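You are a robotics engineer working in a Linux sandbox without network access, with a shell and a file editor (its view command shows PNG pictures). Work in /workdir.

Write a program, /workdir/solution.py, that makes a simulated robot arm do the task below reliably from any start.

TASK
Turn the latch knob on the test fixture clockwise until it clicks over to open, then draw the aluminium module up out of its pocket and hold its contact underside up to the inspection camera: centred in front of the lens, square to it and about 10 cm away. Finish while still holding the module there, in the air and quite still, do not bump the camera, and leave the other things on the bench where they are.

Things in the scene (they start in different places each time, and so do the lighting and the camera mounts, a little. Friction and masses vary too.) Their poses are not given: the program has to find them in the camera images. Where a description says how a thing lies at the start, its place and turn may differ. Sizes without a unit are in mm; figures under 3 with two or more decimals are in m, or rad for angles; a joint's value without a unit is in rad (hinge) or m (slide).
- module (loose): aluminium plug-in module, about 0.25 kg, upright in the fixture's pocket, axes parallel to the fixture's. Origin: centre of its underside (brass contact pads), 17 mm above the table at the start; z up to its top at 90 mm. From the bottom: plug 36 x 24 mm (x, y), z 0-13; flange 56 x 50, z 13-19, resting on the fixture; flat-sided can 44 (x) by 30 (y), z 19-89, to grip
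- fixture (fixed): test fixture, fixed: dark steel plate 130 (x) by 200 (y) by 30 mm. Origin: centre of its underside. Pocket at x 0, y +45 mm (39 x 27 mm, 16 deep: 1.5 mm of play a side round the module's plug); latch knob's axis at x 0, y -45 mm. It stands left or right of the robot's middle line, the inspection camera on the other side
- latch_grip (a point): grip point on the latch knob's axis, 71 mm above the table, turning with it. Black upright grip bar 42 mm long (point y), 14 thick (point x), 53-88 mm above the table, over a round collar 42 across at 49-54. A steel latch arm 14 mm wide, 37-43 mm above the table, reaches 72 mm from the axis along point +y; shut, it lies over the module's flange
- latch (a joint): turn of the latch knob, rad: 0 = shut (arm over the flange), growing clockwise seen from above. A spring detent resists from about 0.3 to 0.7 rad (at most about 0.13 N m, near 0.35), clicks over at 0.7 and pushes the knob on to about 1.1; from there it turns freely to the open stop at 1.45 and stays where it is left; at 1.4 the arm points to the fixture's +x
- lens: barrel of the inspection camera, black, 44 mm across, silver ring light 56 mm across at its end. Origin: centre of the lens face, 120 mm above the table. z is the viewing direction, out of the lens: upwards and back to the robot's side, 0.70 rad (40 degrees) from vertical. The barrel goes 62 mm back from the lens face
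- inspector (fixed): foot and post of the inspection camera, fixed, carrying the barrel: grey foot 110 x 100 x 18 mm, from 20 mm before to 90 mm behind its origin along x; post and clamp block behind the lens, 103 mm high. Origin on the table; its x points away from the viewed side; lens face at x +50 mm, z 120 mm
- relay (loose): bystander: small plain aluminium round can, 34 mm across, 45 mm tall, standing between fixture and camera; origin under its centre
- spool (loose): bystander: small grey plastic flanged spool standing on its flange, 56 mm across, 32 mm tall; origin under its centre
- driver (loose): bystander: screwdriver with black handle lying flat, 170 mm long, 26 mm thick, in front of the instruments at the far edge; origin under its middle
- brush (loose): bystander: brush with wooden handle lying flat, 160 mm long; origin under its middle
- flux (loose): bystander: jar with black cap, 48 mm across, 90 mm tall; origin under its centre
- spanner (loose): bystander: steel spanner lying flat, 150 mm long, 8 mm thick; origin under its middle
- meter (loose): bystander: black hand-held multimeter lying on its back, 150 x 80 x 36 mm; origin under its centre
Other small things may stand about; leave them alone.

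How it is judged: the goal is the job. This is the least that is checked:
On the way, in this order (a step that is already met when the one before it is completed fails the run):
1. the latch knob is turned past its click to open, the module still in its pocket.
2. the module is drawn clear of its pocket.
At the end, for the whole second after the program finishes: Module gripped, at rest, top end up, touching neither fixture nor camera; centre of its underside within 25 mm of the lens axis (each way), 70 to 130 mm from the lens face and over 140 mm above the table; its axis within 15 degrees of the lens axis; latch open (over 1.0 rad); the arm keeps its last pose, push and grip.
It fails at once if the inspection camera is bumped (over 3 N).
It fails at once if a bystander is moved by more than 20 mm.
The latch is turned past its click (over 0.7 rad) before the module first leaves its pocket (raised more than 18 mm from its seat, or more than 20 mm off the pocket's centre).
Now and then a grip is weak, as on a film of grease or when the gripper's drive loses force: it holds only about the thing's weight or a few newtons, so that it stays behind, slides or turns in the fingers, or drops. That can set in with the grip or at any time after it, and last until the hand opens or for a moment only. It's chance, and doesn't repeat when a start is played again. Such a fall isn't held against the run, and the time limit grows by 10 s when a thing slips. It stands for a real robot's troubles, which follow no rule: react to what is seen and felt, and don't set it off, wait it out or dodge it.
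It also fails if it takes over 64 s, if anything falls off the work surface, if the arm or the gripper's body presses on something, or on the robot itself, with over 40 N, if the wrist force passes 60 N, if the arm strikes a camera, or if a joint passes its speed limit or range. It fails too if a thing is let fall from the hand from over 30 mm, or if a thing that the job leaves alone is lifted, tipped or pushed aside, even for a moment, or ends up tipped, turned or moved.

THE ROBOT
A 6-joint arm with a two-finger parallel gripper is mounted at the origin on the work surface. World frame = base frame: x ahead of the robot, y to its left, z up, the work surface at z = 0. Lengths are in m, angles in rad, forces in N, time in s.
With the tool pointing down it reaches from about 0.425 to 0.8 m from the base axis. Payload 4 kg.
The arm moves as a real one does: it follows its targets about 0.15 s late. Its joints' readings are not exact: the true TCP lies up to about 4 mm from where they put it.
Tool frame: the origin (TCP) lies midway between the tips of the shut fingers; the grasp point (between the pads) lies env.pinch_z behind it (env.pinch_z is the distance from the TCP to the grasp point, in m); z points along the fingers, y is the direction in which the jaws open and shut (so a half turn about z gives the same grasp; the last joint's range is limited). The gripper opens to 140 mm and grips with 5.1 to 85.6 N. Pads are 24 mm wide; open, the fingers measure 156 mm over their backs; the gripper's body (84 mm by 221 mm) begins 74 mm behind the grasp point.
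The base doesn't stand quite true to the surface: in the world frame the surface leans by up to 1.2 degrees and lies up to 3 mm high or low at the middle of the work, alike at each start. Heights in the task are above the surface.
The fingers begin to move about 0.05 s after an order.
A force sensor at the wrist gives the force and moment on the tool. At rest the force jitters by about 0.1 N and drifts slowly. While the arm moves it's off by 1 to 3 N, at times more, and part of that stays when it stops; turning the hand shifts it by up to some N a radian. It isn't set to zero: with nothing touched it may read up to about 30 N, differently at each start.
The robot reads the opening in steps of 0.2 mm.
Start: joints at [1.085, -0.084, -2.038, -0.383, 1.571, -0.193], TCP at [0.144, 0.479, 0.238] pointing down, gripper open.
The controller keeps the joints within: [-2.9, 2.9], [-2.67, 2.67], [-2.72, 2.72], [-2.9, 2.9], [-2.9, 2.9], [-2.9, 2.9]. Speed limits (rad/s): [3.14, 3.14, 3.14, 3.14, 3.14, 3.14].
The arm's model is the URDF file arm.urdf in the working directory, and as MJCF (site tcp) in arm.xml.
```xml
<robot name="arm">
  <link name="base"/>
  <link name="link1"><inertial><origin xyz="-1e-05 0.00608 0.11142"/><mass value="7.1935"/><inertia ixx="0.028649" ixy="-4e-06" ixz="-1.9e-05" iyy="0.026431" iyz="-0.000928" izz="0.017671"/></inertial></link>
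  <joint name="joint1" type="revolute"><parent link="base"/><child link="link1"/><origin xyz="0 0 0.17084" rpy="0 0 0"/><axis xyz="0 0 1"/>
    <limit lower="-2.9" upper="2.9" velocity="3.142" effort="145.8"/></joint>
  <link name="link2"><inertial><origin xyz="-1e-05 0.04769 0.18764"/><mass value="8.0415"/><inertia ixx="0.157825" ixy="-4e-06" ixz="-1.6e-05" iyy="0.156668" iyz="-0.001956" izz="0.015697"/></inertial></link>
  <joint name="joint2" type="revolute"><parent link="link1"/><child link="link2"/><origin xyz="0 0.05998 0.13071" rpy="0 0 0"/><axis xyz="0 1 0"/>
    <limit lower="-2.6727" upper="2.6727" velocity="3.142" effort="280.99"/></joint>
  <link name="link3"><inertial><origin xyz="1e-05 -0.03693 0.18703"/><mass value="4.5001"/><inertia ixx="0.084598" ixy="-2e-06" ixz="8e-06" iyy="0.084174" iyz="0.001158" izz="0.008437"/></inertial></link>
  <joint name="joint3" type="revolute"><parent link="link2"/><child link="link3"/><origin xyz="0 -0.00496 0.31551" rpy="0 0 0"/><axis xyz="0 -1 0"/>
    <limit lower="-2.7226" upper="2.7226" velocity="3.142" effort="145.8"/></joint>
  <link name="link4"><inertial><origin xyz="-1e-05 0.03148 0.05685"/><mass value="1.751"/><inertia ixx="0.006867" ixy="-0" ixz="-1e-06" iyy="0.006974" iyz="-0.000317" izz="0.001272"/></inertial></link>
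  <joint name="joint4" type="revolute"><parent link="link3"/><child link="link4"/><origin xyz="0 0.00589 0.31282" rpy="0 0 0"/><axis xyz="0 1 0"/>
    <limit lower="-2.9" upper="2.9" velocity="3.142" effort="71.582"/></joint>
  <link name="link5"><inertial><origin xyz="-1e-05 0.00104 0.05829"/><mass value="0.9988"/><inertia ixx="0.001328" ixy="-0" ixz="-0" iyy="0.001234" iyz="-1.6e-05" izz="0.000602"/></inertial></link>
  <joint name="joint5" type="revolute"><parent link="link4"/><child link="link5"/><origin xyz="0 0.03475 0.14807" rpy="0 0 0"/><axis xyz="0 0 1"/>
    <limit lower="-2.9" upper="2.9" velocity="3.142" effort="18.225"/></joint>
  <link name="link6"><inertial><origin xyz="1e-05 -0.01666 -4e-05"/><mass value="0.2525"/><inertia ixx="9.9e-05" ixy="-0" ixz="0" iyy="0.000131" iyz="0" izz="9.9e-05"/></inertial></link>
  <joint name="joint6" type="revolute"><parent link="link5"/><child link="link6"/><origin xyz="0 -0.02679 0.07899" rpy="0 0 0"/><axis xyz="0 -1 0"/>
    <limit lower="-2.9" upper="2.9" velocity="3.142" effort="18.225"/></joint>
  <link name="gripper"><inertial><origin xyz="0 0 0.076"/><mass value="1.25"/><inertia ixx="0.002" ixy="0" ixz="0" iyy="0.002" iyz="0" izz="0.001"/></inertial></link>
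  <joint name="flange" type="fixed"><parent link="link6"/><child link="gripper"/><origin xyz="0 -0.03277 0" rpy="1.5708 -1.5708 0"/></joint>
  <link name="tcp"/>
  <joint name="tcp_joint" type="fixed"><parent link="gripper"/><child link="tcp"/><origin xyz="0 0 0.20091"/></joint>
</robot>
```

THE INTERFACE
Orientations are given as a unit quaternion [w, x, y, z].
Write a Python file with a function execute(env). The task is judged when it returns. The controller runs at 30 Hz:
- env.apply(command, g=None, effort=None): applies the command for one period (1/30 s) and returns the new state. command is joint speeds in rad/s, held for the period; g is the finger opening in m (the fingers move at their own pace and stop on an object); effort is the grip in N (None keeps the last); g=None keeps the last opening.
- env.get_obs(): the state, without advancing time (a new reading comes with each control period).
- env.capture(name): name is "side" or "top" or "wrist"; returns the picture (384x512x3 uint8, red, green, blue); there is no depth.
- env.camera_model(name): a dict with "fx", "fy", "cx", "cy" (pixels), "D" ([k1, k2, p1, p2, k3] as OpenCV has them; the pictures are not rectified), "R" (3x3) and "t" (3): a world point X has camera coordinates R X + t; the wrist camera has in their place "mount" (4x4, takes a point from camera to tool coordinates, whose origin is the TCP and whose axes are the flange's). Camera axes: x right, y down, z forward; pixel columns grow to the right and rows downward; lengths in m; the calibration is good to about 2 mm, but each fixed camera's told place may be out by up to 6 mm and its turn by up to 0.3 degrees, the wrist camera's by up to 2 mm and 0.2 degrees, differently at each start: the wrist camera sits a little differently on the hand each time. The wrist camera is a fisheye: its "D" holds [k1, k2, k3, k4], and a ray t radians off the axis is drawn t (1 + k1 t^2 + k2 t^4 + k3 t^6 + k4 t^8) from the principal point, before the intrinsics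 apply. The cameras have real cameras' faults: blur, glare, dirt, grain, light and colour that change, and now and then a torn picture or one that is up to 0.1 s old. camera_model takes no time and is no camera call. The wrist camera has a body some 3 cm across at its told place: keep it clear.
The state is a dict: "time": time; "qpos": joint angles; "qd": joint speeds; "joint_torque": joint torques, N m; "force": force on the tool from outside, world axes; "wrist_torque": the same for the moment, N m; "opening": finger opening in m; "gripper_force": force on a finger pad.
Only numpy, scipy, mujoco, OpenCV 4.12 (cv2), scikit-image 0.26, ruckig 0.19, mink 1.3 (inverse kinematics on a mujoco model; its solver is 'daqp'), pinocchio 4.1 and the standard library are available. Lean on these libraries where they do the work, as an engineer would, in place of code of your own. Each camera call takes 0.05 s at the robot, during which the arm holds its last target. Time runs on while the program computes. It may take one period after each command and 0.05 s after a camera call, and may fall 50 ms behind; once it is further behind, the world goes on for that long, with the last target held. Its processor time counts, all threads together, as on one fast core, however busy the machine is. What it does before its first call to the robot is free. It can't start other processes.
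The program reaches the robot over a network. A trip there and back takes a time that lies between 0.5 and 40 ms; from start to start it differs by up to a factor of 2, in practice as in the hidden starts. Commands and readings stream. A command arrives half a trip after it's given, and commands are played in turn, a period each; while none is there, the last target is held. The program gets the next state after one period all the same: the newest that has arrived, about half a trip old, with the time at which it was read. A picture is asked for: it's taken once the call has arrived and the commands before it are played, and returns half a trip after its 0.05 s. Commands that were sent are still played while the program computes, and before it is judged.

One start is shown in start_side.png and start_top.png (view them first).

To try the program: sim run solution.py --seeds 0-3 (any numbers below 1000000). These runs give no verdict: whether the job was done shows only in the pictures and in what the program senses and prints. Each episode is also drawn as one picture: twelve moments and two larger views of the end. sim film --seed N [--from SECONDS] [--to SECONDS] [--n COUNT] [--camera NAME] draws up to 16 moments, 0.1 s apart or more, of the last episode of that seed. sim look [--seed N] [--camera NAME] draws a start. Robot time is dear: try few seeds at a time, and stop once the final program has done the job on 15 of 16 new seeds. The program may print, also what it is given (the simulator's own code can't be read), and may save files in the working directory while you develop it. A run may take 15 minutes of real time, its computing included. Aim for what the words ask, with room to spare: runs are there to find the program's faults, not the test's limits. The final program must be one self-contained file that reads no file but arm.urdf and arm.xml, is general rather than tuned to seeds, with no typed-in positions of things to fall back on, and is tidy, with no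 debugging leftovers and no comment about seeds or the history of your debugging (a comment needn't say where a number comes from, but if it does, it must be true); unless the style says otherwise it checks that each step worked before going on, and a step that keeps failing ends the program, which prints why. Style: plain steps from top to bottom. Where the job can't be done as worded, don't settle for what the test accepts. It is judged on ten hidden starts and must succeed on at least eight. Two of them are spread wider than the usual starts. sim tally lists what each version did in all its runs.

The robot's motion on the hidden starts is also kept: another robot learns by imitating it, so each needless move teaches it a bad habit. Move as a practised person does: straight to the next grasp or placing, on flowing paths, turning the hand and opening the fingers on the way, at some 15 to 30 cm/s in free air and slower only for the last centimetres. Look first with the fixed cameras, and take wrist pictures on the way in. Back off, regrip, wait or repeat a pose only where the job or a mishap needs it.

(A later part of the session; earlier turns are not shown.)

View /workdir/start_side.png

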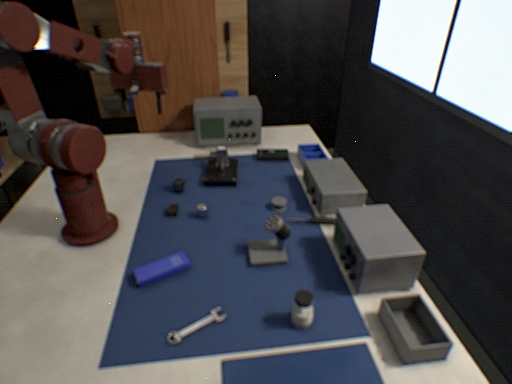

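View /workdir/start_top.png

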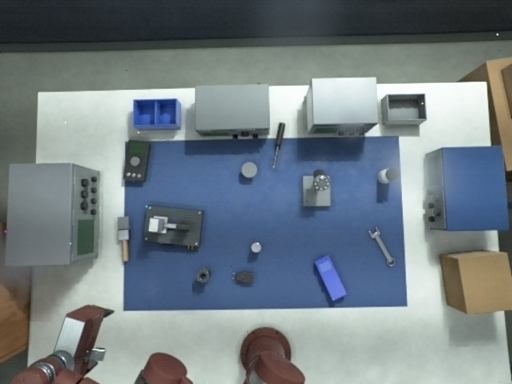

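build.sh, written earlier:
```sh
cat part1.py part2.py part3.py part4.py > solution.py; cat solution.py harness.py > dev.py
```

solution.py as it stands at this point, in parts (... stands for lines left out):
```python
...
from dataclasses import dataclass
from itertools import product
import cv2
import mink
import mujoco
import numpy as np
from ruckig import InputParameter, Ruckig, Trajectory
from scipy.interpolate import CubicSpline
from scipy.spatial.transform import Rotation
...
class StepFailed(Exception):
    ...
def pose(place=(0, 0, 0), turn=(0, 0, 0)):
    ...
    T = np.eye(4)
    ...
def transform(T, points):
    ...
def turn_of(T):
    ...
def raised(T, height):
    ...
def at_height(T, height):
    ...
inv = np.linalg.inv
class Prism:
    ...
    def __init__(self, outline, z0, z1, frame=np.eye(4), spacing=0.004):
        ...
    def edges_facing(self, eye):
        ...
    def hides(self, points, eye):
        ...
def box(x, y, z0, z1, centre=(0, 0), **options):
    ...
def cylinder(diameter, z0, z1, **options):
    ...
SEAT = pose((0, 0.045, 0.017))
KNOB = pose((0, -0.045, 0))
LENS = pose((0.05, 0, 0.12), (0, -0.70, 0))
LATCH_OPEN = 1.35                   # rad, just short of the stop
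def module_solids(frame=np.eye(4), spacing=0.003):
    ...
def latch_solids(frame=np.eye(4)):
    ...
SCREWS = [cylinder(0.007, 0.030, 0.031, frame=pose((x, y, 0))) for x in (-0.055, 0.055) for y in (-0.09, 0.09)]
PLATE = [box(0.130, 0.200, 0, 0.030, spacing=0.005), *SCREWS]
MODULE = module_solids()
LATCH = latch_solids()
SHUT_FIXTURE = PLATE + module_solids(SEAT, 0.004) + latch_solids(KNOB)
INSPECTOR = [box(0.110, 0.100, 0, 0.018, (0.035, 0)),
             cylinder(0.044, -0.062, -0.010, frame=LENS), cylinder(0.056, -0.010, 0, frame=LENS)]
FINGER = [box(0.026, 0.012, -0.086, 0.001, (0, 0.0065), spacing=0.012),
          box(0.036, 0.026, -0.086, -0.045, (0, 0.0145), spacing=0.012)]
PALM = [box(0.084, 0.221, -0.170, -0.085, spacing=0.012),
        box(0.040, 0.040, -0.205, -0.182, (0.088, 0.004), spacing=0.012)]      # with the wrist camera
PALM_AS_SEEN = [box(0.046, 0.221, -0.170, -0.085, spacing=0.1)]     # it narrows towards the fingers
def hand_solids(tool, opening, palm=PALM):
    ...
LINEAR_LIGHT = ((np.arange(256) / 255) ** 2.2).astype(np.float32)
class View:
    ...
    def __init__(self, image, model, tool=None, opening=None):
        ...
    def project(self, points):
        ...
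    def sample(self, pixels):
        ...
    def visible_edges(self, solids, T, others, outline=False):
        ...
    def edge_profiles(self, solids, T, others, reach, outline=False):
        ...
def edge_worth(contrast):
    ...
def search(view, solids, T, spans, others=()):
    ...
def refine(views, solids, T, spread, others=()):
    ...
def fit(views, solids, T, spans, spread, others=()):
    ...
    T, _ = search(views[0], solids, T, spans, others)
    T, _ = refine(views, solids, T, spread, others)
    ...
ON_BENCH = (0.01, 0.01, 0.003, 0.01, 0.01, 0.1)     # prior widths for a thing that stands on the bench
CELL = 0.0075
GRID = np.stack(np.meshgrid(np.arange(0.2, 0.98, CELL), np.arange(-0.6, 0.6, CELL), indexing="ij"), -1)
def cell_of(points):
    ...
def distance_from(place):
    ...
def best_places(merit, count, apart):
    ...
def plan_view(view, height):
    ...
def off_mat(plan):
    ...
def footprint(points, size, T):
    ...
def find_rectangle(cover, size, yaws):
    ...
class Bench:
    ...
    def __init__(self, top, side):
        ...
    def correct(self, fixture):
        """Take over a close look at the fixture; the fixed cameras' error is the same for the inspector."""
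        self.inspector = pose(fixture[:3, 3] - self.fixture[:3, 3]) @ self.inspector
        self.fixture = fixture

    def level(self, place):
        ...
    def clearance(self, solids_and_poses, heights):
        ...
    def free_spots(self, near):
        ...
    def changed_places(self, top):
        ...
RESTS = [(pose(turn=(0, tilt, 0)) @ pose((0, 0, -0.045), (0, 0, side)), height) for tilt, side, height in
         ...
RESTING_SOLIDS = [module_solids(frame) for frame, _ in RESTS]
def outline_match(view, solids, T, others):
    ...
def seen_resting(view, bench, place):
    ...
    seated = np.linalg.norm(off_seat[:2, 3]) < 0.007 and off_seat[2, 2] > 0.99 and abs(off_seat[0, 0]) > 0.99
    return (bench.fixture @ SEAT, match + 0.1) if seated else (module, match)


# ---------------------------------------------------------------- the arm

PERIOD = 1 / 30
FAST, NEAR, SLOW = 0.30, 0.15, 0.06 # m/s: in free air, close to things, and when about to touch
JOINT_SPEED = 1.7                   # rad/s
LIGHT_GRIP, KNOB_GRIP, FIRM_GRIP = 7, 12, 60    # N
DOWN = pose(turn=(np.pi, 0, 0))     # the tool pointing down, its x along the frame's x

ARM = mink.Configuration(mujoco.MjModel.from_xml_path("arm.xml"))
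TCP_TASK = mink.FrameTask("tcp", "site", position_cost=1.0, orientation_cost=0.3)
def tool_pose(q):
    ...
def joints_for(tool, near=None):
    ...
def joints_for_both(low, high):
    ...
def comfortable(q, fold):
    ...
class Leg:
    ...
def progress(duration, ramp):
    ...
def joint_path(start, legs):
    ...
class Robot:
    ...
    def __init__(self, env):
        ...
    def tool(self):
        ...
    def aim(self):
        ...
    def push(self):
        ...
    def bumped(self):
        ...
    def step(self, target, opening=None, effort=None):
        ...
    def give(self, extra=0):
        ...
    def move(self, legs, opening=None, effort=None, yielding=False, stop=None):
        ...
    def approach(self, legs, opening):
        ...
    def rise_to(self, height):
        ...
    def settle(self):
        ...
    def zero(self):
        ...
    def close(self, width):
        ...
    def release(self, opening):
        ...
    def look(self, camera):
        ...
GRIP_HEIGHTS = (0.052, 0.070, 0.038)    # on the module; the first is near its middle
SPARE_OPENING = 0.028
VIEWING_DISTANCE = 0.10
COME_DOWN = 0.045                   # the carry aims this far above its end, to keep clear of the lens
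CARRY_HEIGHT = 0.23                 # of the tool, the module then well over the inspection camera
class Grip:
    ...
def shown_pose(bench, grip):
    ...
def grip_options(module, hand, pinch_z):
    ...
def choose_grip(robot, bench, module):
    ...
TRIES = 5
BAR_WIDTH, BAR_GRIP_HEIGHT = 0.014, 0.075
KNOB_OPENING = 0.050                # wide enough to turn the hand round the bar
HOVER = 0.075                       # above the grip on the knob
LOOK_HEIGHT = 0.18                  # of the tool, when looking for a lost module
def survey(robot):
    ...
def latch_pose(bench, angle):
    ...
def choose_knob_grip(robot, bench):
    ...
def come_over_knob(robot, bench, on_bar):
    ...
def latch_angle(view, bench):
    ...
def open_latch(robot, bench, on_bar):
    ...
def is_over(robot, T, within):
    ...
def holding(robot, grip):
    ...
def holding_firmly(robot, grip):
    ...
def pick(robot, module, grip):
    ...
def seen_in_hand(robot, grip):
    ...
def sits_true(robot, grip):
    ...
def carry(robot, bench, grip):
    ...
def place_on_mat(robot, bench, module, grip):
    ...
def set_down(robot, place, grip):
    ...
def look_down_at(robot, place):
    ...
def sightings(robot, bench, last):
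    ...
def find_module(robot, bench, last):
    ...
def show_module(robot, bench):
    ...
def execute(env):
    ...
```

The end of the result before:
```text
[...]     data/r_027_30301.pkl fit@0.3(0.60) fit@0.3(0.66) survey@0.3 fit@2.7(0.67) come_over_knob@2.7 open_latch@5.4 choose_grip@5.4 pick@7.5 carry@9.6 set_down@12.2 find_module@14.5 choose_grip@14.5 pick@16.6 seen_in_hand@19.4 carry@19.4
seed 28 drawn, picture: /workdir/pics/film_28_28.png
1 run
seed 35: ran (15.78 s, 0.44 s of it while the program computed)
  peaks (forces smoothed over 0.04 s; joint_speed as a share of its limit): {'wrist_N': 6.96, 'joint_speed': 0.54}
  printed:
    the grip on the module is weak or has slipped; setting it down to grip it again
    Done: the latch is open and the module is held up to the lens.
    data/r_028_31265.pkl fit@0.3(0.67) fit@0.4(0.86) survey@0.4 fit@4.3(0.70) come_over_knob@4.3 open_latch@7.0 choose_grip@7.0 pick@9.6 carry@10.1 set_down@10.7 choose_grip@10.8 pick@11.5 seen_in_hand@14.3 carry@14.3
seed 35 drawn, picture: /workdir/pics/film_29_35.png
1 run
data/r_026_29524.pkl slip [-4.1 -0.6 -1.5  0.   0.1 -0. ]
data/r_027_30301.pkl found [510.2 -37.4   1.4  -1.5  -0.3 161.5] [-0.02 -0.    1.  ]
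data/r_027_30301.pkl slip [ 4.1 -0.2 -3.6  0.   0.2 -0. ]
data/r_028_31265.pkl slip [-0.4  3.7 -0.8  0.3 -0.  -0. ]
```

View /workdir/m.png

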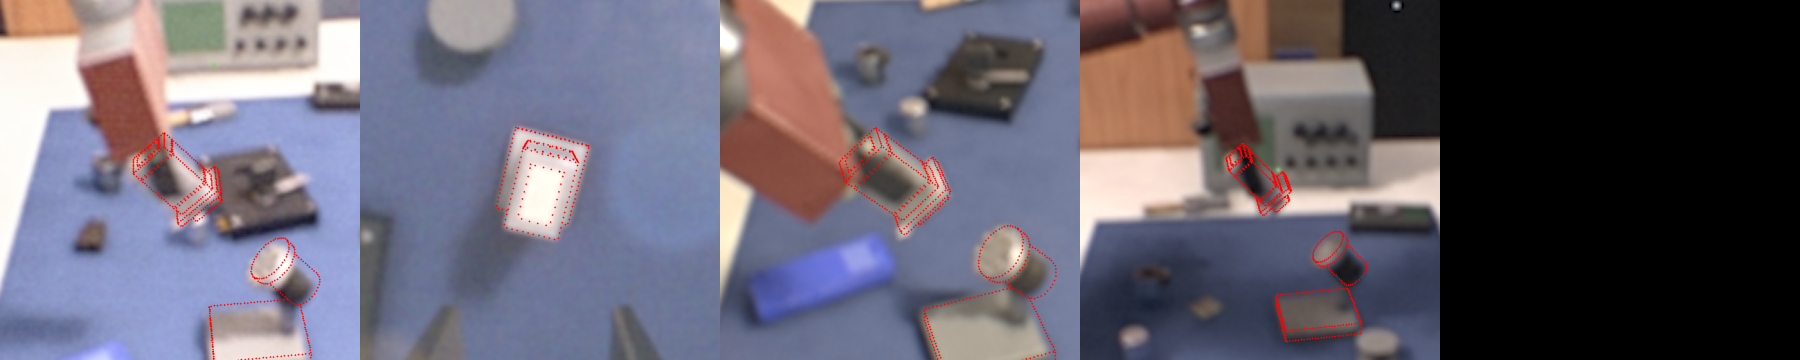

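```bash
cd /workdir; sed -i 's/0.15, 0.06 # m/0.15, 0.06     # m/' part3.py; sed -i "s/error is the same for the inspector/error is much the same at the inspector/" part2.py; sh build.sh; awk 'length>120{print FNR": "length}' solution.py; sim run solution.py --seeds 1000-1007
```

```text
seed 1000: ran (13.01 s, 0.66 s of it while the program computed)
  peaks (forces smoothed over 0.04 s; joint_speed as a share of its limit): {'wrist_N': 20.9, 'joint_speed': 0.54}
  printed:
    Done: the latch is open and the module is held up to the lens.
seed 1001: ran (14.56 s, 0.71 s of it while the program computed)
  peaks (forces smoothed over 0.04 s; joint_speed as a share of its limit): {'wrist_N': 24.65, 'joint_speed': 0.54}
  printed:
    Done: the latch is open and the module is held up to the lens.
seed 1002: ran (12.65 s, 0.67 s of it while the program computed)
  peaks (forces smoothed over 0.04 s; joint_speed as a share of its limit): {'wrist_N': 19.71, 'joint_speed': 0.54}
  printed:
    Done: the latch is open and the module is held up to the lens.
seed 1003: ran (13.32 s, 0.64 s of it while the program computed)
  peaks (forces smoothed over 0.04 s; joint_speed as a share of its limit): {'wrist_N': 19.54, 'joint_speed': 0.54}
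  printed:
    Done: the latch is open and the module is held up to the lens.
seed 1004: ran (13.68 s, 0.6 s of it while the program computed)
  peaks (forces smoothed over 0.04 s; joint_speed as a share of its limit): {'wrist_N': 17.84, 'joint_speed': 0.54}
  printed:
    Done: the latch is open and the module is held up to the lens.
seed 1005: ran (13.22 s, 0.58 s of it while the program computed)
  peaks (forces smoothed over 0.04 s; joint_speed as a share of its limit): {'wrist_N': 25.18, 'joint_speed': 0.54}
  printed:
    Done: the latch is open and the module is held up to the lens.
seed 1006: ran (13.24 s, 0.67 s of it while the program computed)
  peaks (forces smoothed over 0.04 s; joint_speed as a share of its limit): {'wrist_N': 16.4, 'joint_speed': 0.54}
  printed:
    Done: the latch is open and the module is held up to the lens.
seed 1007: ran (13.38 s, 0.71 s of it while the program computed)
  peaks (forces smoothed over 0.04 s; joint_speed as a share of its limit): {'wrist_N': 19.42, 'joint_speed': 0.54}
  printed:
    Done: the latch is open and the module is held up to the lens.
seed 1000 drawn, picture: /workdir/pics/film_37_1000.png
seed 1001 drawn, picture: /workdir/pics/film_37_1001.png
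seed 1002 drawn, picture: /workdir/pics/film_37_1002.png
seed 1003 drawn, picture: /workdir/pics/film_37_1003.png
seed 1004 drawn, picture: /workdir/pics/film_37_1004.png
seed 1005 drawn, picture: /workdir/pics/film_37_1005.png
seed 1006 drawn, picture: /workdir/pics/film_37_1006.png
seed 1007 drawn, picture: /workdir/pics/film_37_1007.png
8 run
```

```bash
cd /workdir; sim run solution.py --seeds 1008-1015; sim tally | tail -3; python -c "
import cv2,glob,numpy as np
for k,rg in enumerate((range(1000,1008),range(1008,1016))):
    o=[]
    for s in rg:
        im=cv2.imread(glob.glob(f'pics/film_*_{s}.png')[0])
        t=np.hstack([cv2.resize(im[450:675,940:1165],(300,300),interpolation=cv2.INTER_CUBIC),cv2.resize(im[775:975,200:400],(300,300),interpolation=cv2.INTER_CUBIC),cv2.resize(im[780:1060,740:1080],(330,300))])
        cv2.putText(t,str(s),(5,20),0,.7,(0,255,255),2); o.append(t)
    cv2.imwrite(['m.png','m2.png'][k],np.vstack([np.hstack(o[i:i+2]) for i in range(0,8,2)]))
"
```

View /workdir/m.png

View /workdir/m2.png

```text
seed 1008: ran (14.06 s, 0.64 s of it while the program computed)
  peaks (forces smoothed over 0.04 s; joint_speed as a share of its limit): {'wrist_N': 9.55, 'joint_speed': 0.54}
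  printed:
    Done: the latch is open and the module is held up to the lens.
seed 1009: ran (14.08 s, 0.68 s of it while the program computed)
  peaks (forces smoothed over 0.04 s; joint_speed as a share of its limit): {'wrist_N': 16.54, 'joint_speed': 0.54}
  printed:
    Done: the latch is open and the module is held up to the lens.
seed 1010: ran (13.89 s, 0.61 s of it while the program computed)
  peaks (forces smoothed over 0.04 s; joint_speed as a share of its limit): {'wrist_N': 11.4, 'joint_speed': 0.55}
  printed:
    Done: the latch is open and the module is held up to the lens.
seed 1011: ran (14.08 s, 0.77 s of it while the program computed)
  peaks (forces smoothed over 0.04 s; joint_speed as a share of its limit): {'wrist_N': 14.04, 'joint_speed': 0.54}
  printed:
    Done: the latch is open and the module is held up to the lens.
seed 1012: ran (12.68 s, 0.4 s of it while the program computed)
  peaks (forces smoothed over 0.04 s; joint_speed as a share of its limit): {'wrist_N': 14.8, 'joint_speed': 0.54}
  printed:
    Done: the latch is open and the module is held up to the lens.
seed 1013: ran (13.99 s, 0.41 s of it while the program computed)
  peaks (forces smoothed over 0.04 s; joint_speed as a share of its limit): {'wrist_N': 11.18, 'joint_speed': 0.54}
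  printed:
    Done: the latch is open and the module is held up to the lens.
seed 1014: ran (13.77 s, 0.46 s of it while the program computed)
  peaks (forces smoothed over 0.04 s; joint_speed as a share of its limit): {'wrist_N': 19.75, 'joint_speed': 0.54}
  printed:
    Done: the latch is open and the module is held up to the lens.
seed 1015: ran (14.59 s, 0.46 s of it while the program computed)
  peaks (forces smoothed over 0.04 s; joint_speed as a share of its limit): {'wrist_N': 14.86, 'joint_speed': 0.54}
  printed:
    Done: the latch is open and the module is held up to the lens.
seed 1008 drawn, picture: /workdir/pics/film_45_1008.png
seed 1009 drawn, picture: /workdir/pics/film_45_1009.png
seed 1010 drawn, picture: /workdir/pics/film_45_1010.png
seed 1011 drawn, picture: /workdir/pics/film_45_1011.png
seed 1012 drawn, picture: /workdir/pics/film_45_1012.png
seed 1013 drawn, picture: /workdir/pics/film_45_1013.png
seed 1014 drawn, picture: /workdir/pics/film_45_1014.png
seed 1015 drawn, picture: /workdir/pics/film_45_1015.png
8 run
version 18, dev_weak_28.py: 1 runs, on seeds 28; peak wrist force 16 N, highest fall 0 mm, largest shift of a thing to be left alone 0 mm
version 19, dev_flip.py: 1 runs, on seeds 35; peak wrist force 7 N, highest fall 0 mm, largest shift of a thing to be left alone 0 mm
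version 20, solution.py as it stands: 16 runs, on seeds 1000-1015; peak wrist force 25 N, highest fall 0 mm, largest shift of a thing to be left alone 0 mm
```

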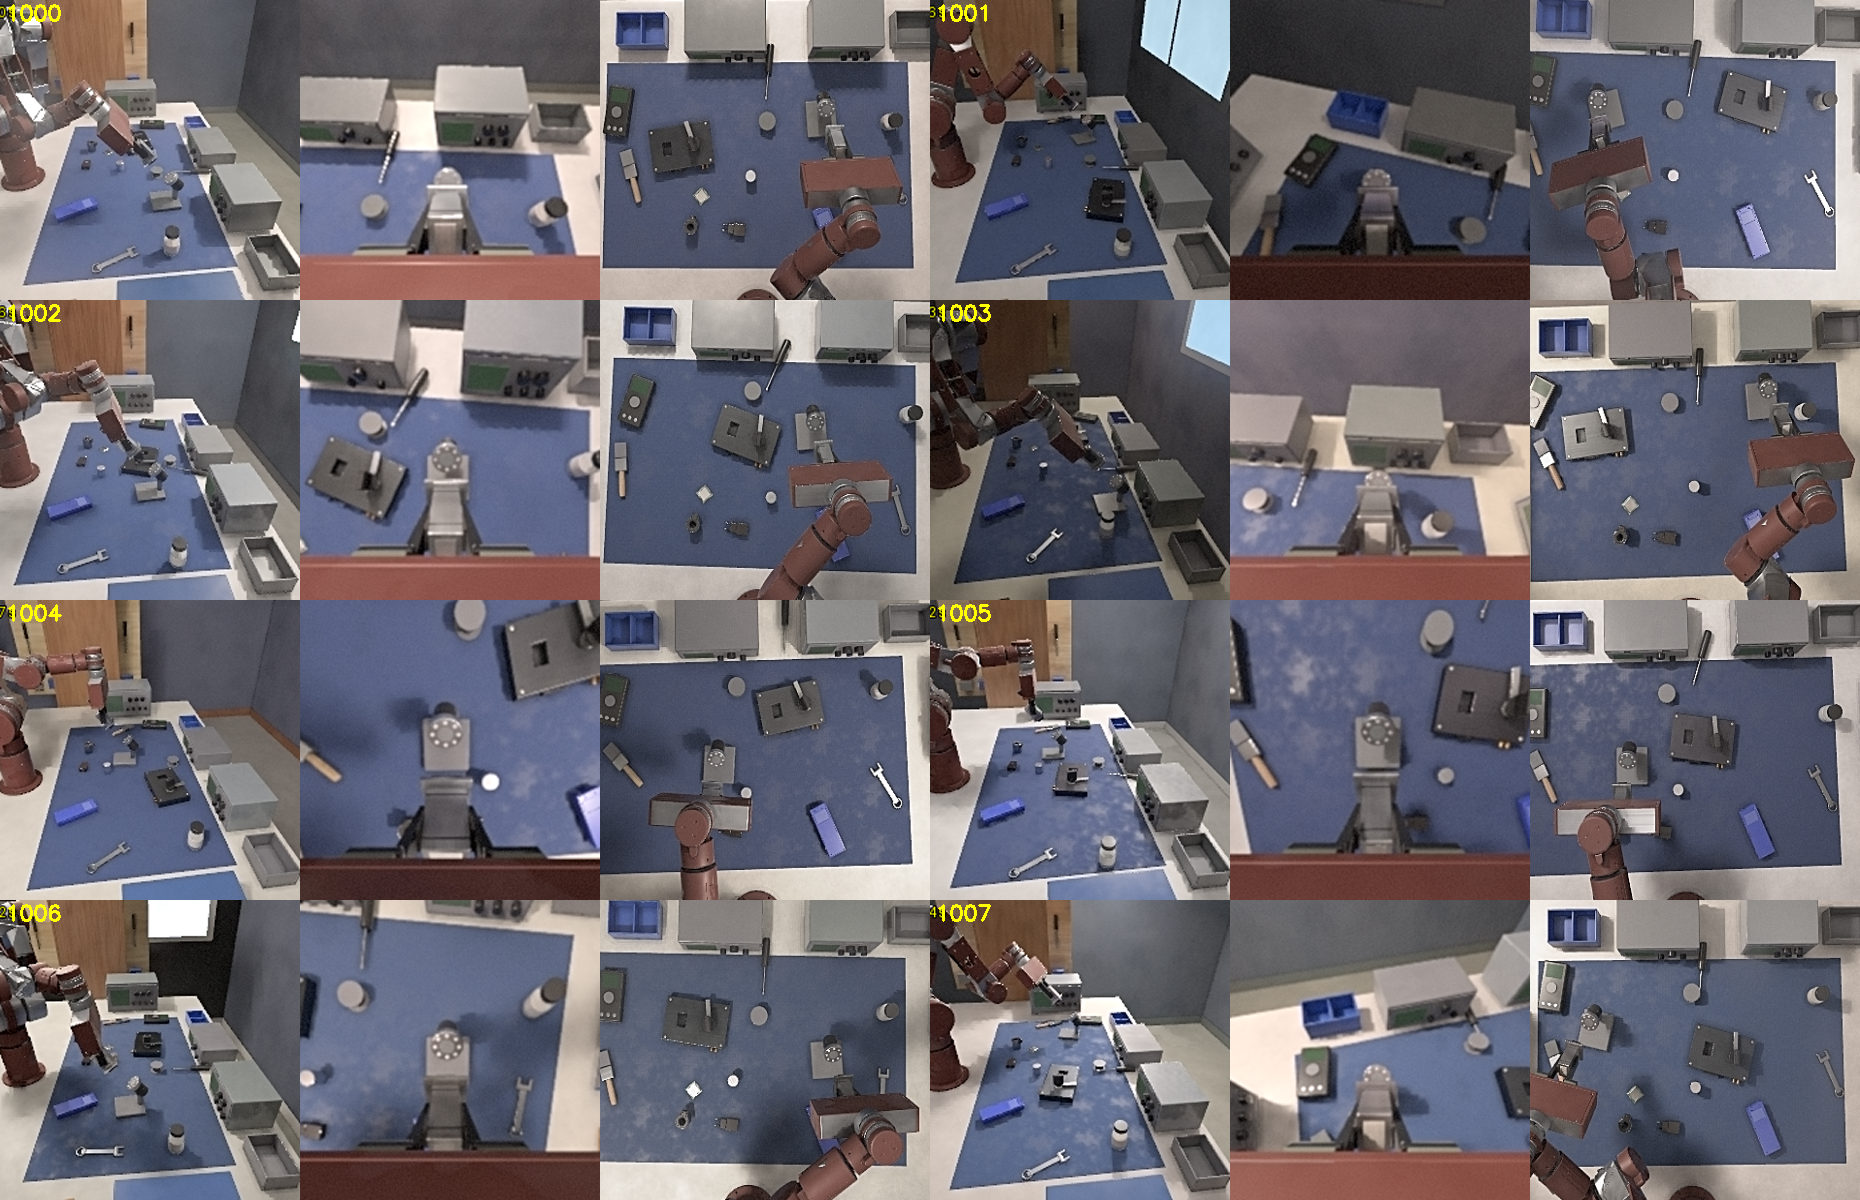

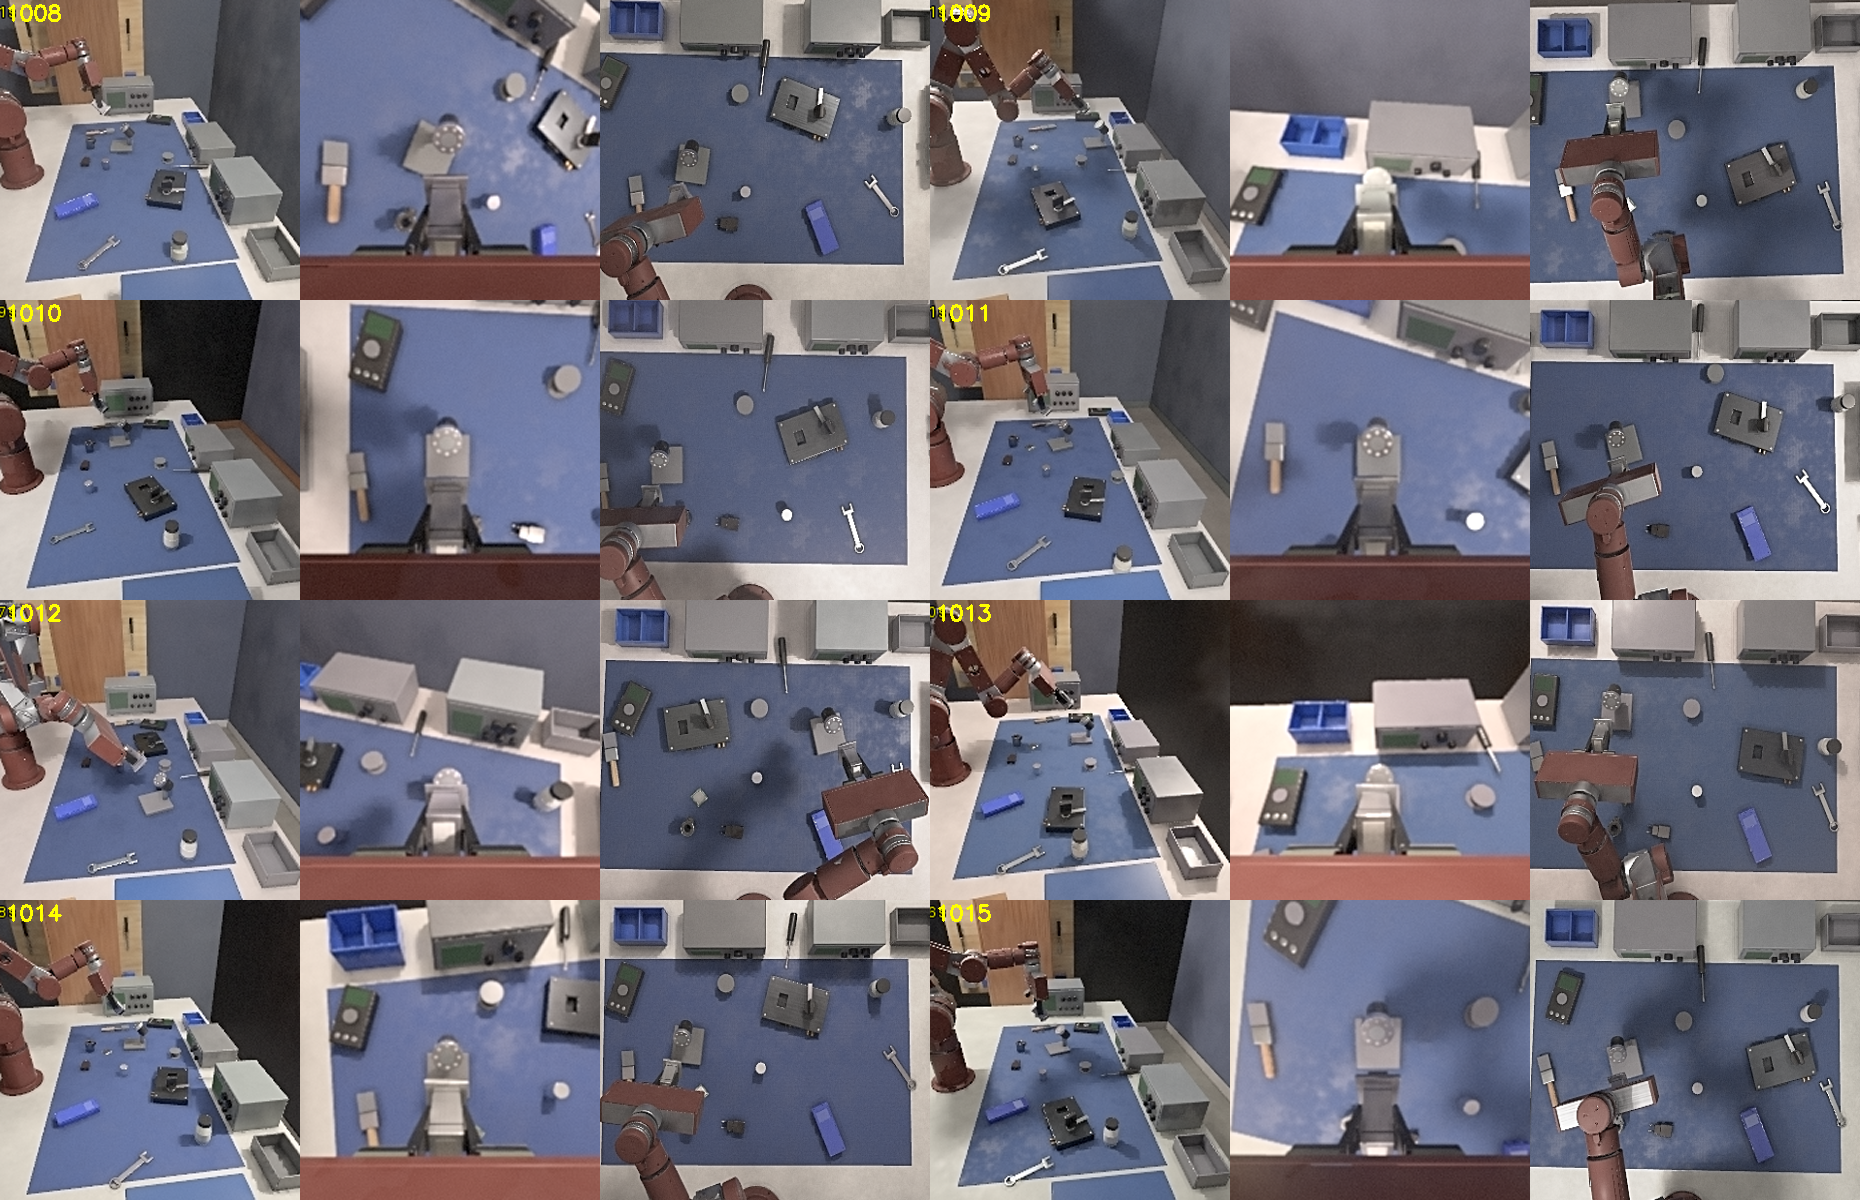

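```bash
cd /workdir; mkdir -p dev; mv t[0-9]*.py part*.py probe.py vis.py dbg.py plot.py forces.py reach.py harness.py fault.py dev.py *.sh benches.pkl m.png m2.png data looks dev/; rm -rf __pycache__; ls; grep -n -i "seed\|debug\|open(" solution.py; sim tally
```

```text
arm.urdf
arm.xml
dev
pics
solution.py
start_side.png
start_top.png
versions 1-8: 18 runs
version 9, dev_knob_21.py: 1 runs, on seeds 21; peak wrist force 20 N, highest fall 0 mm, largest shift of a thing to be left alone 0 mm
version 10, dev_drop_17.py: 1 runs, on seeds 17; peak wrist force 19 N, highest fall 171 mm, largest shift of a thing to be left alone 0 mm
version 11, dev_drop_25.py: 1 runs, on seeds 25; peak wrist force 17 N, highest fall 73 mm, largest shift of a thing to be left alone 0 mm
version 12, dev_drop_22.py: 1 runs, on seeds 22; peak wrist force 21 N, highest fall 0 mm, largest shift of a thing to be left alone 0 mm
version 13, dev_drop_25.py: 1 runs, on seeds 25; peak wrist force 9 N, highest fall 72 mm, largest shift of a thing to be left alone 0 mm
version 14, dev_drop_27.py: 1 runs, on seeds 27; peak wrist force 19 N, highest fall 131 mm, largest shift of a thing to be left alone 0 mm
version 15, dev_weak_23.py: 1 runs, on seeds 23; peak wrist force 19 N, highest fall 0 mm, largest shift of a thing to be left alone 0 mm
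version 16, dev_slide_26.py: 1 runs, on seeds 26; peak wrist force 20 N, highest fall 0 mm, largest shift of a thing to be left alone 0 mm
version 17, dev_weak_23.py: 1 runs, on seeds 23; peak wrist force 19 N, highest fall 0 mm, largest shift of a thing to be left alone 0 mm
version 18, dev_weak_28.py: 1 runs, on seeds 28; peak wrist force 16 N, highest fall 0 mm, largest shift of a thing to be left alone 0 mm
version 19, dev_flip.py: 1 runs, on seeds 35; peak wrist force 7 N, highest fall 0 mm, largest shift of a thing to be left alone 0 mm
version 20, solution.py as it stands: 16 runs, on seeds 1000-1015; peak wrist force 25 N, highest fall 0 mm, largest shift of a thing to be left alone 0 mm
```

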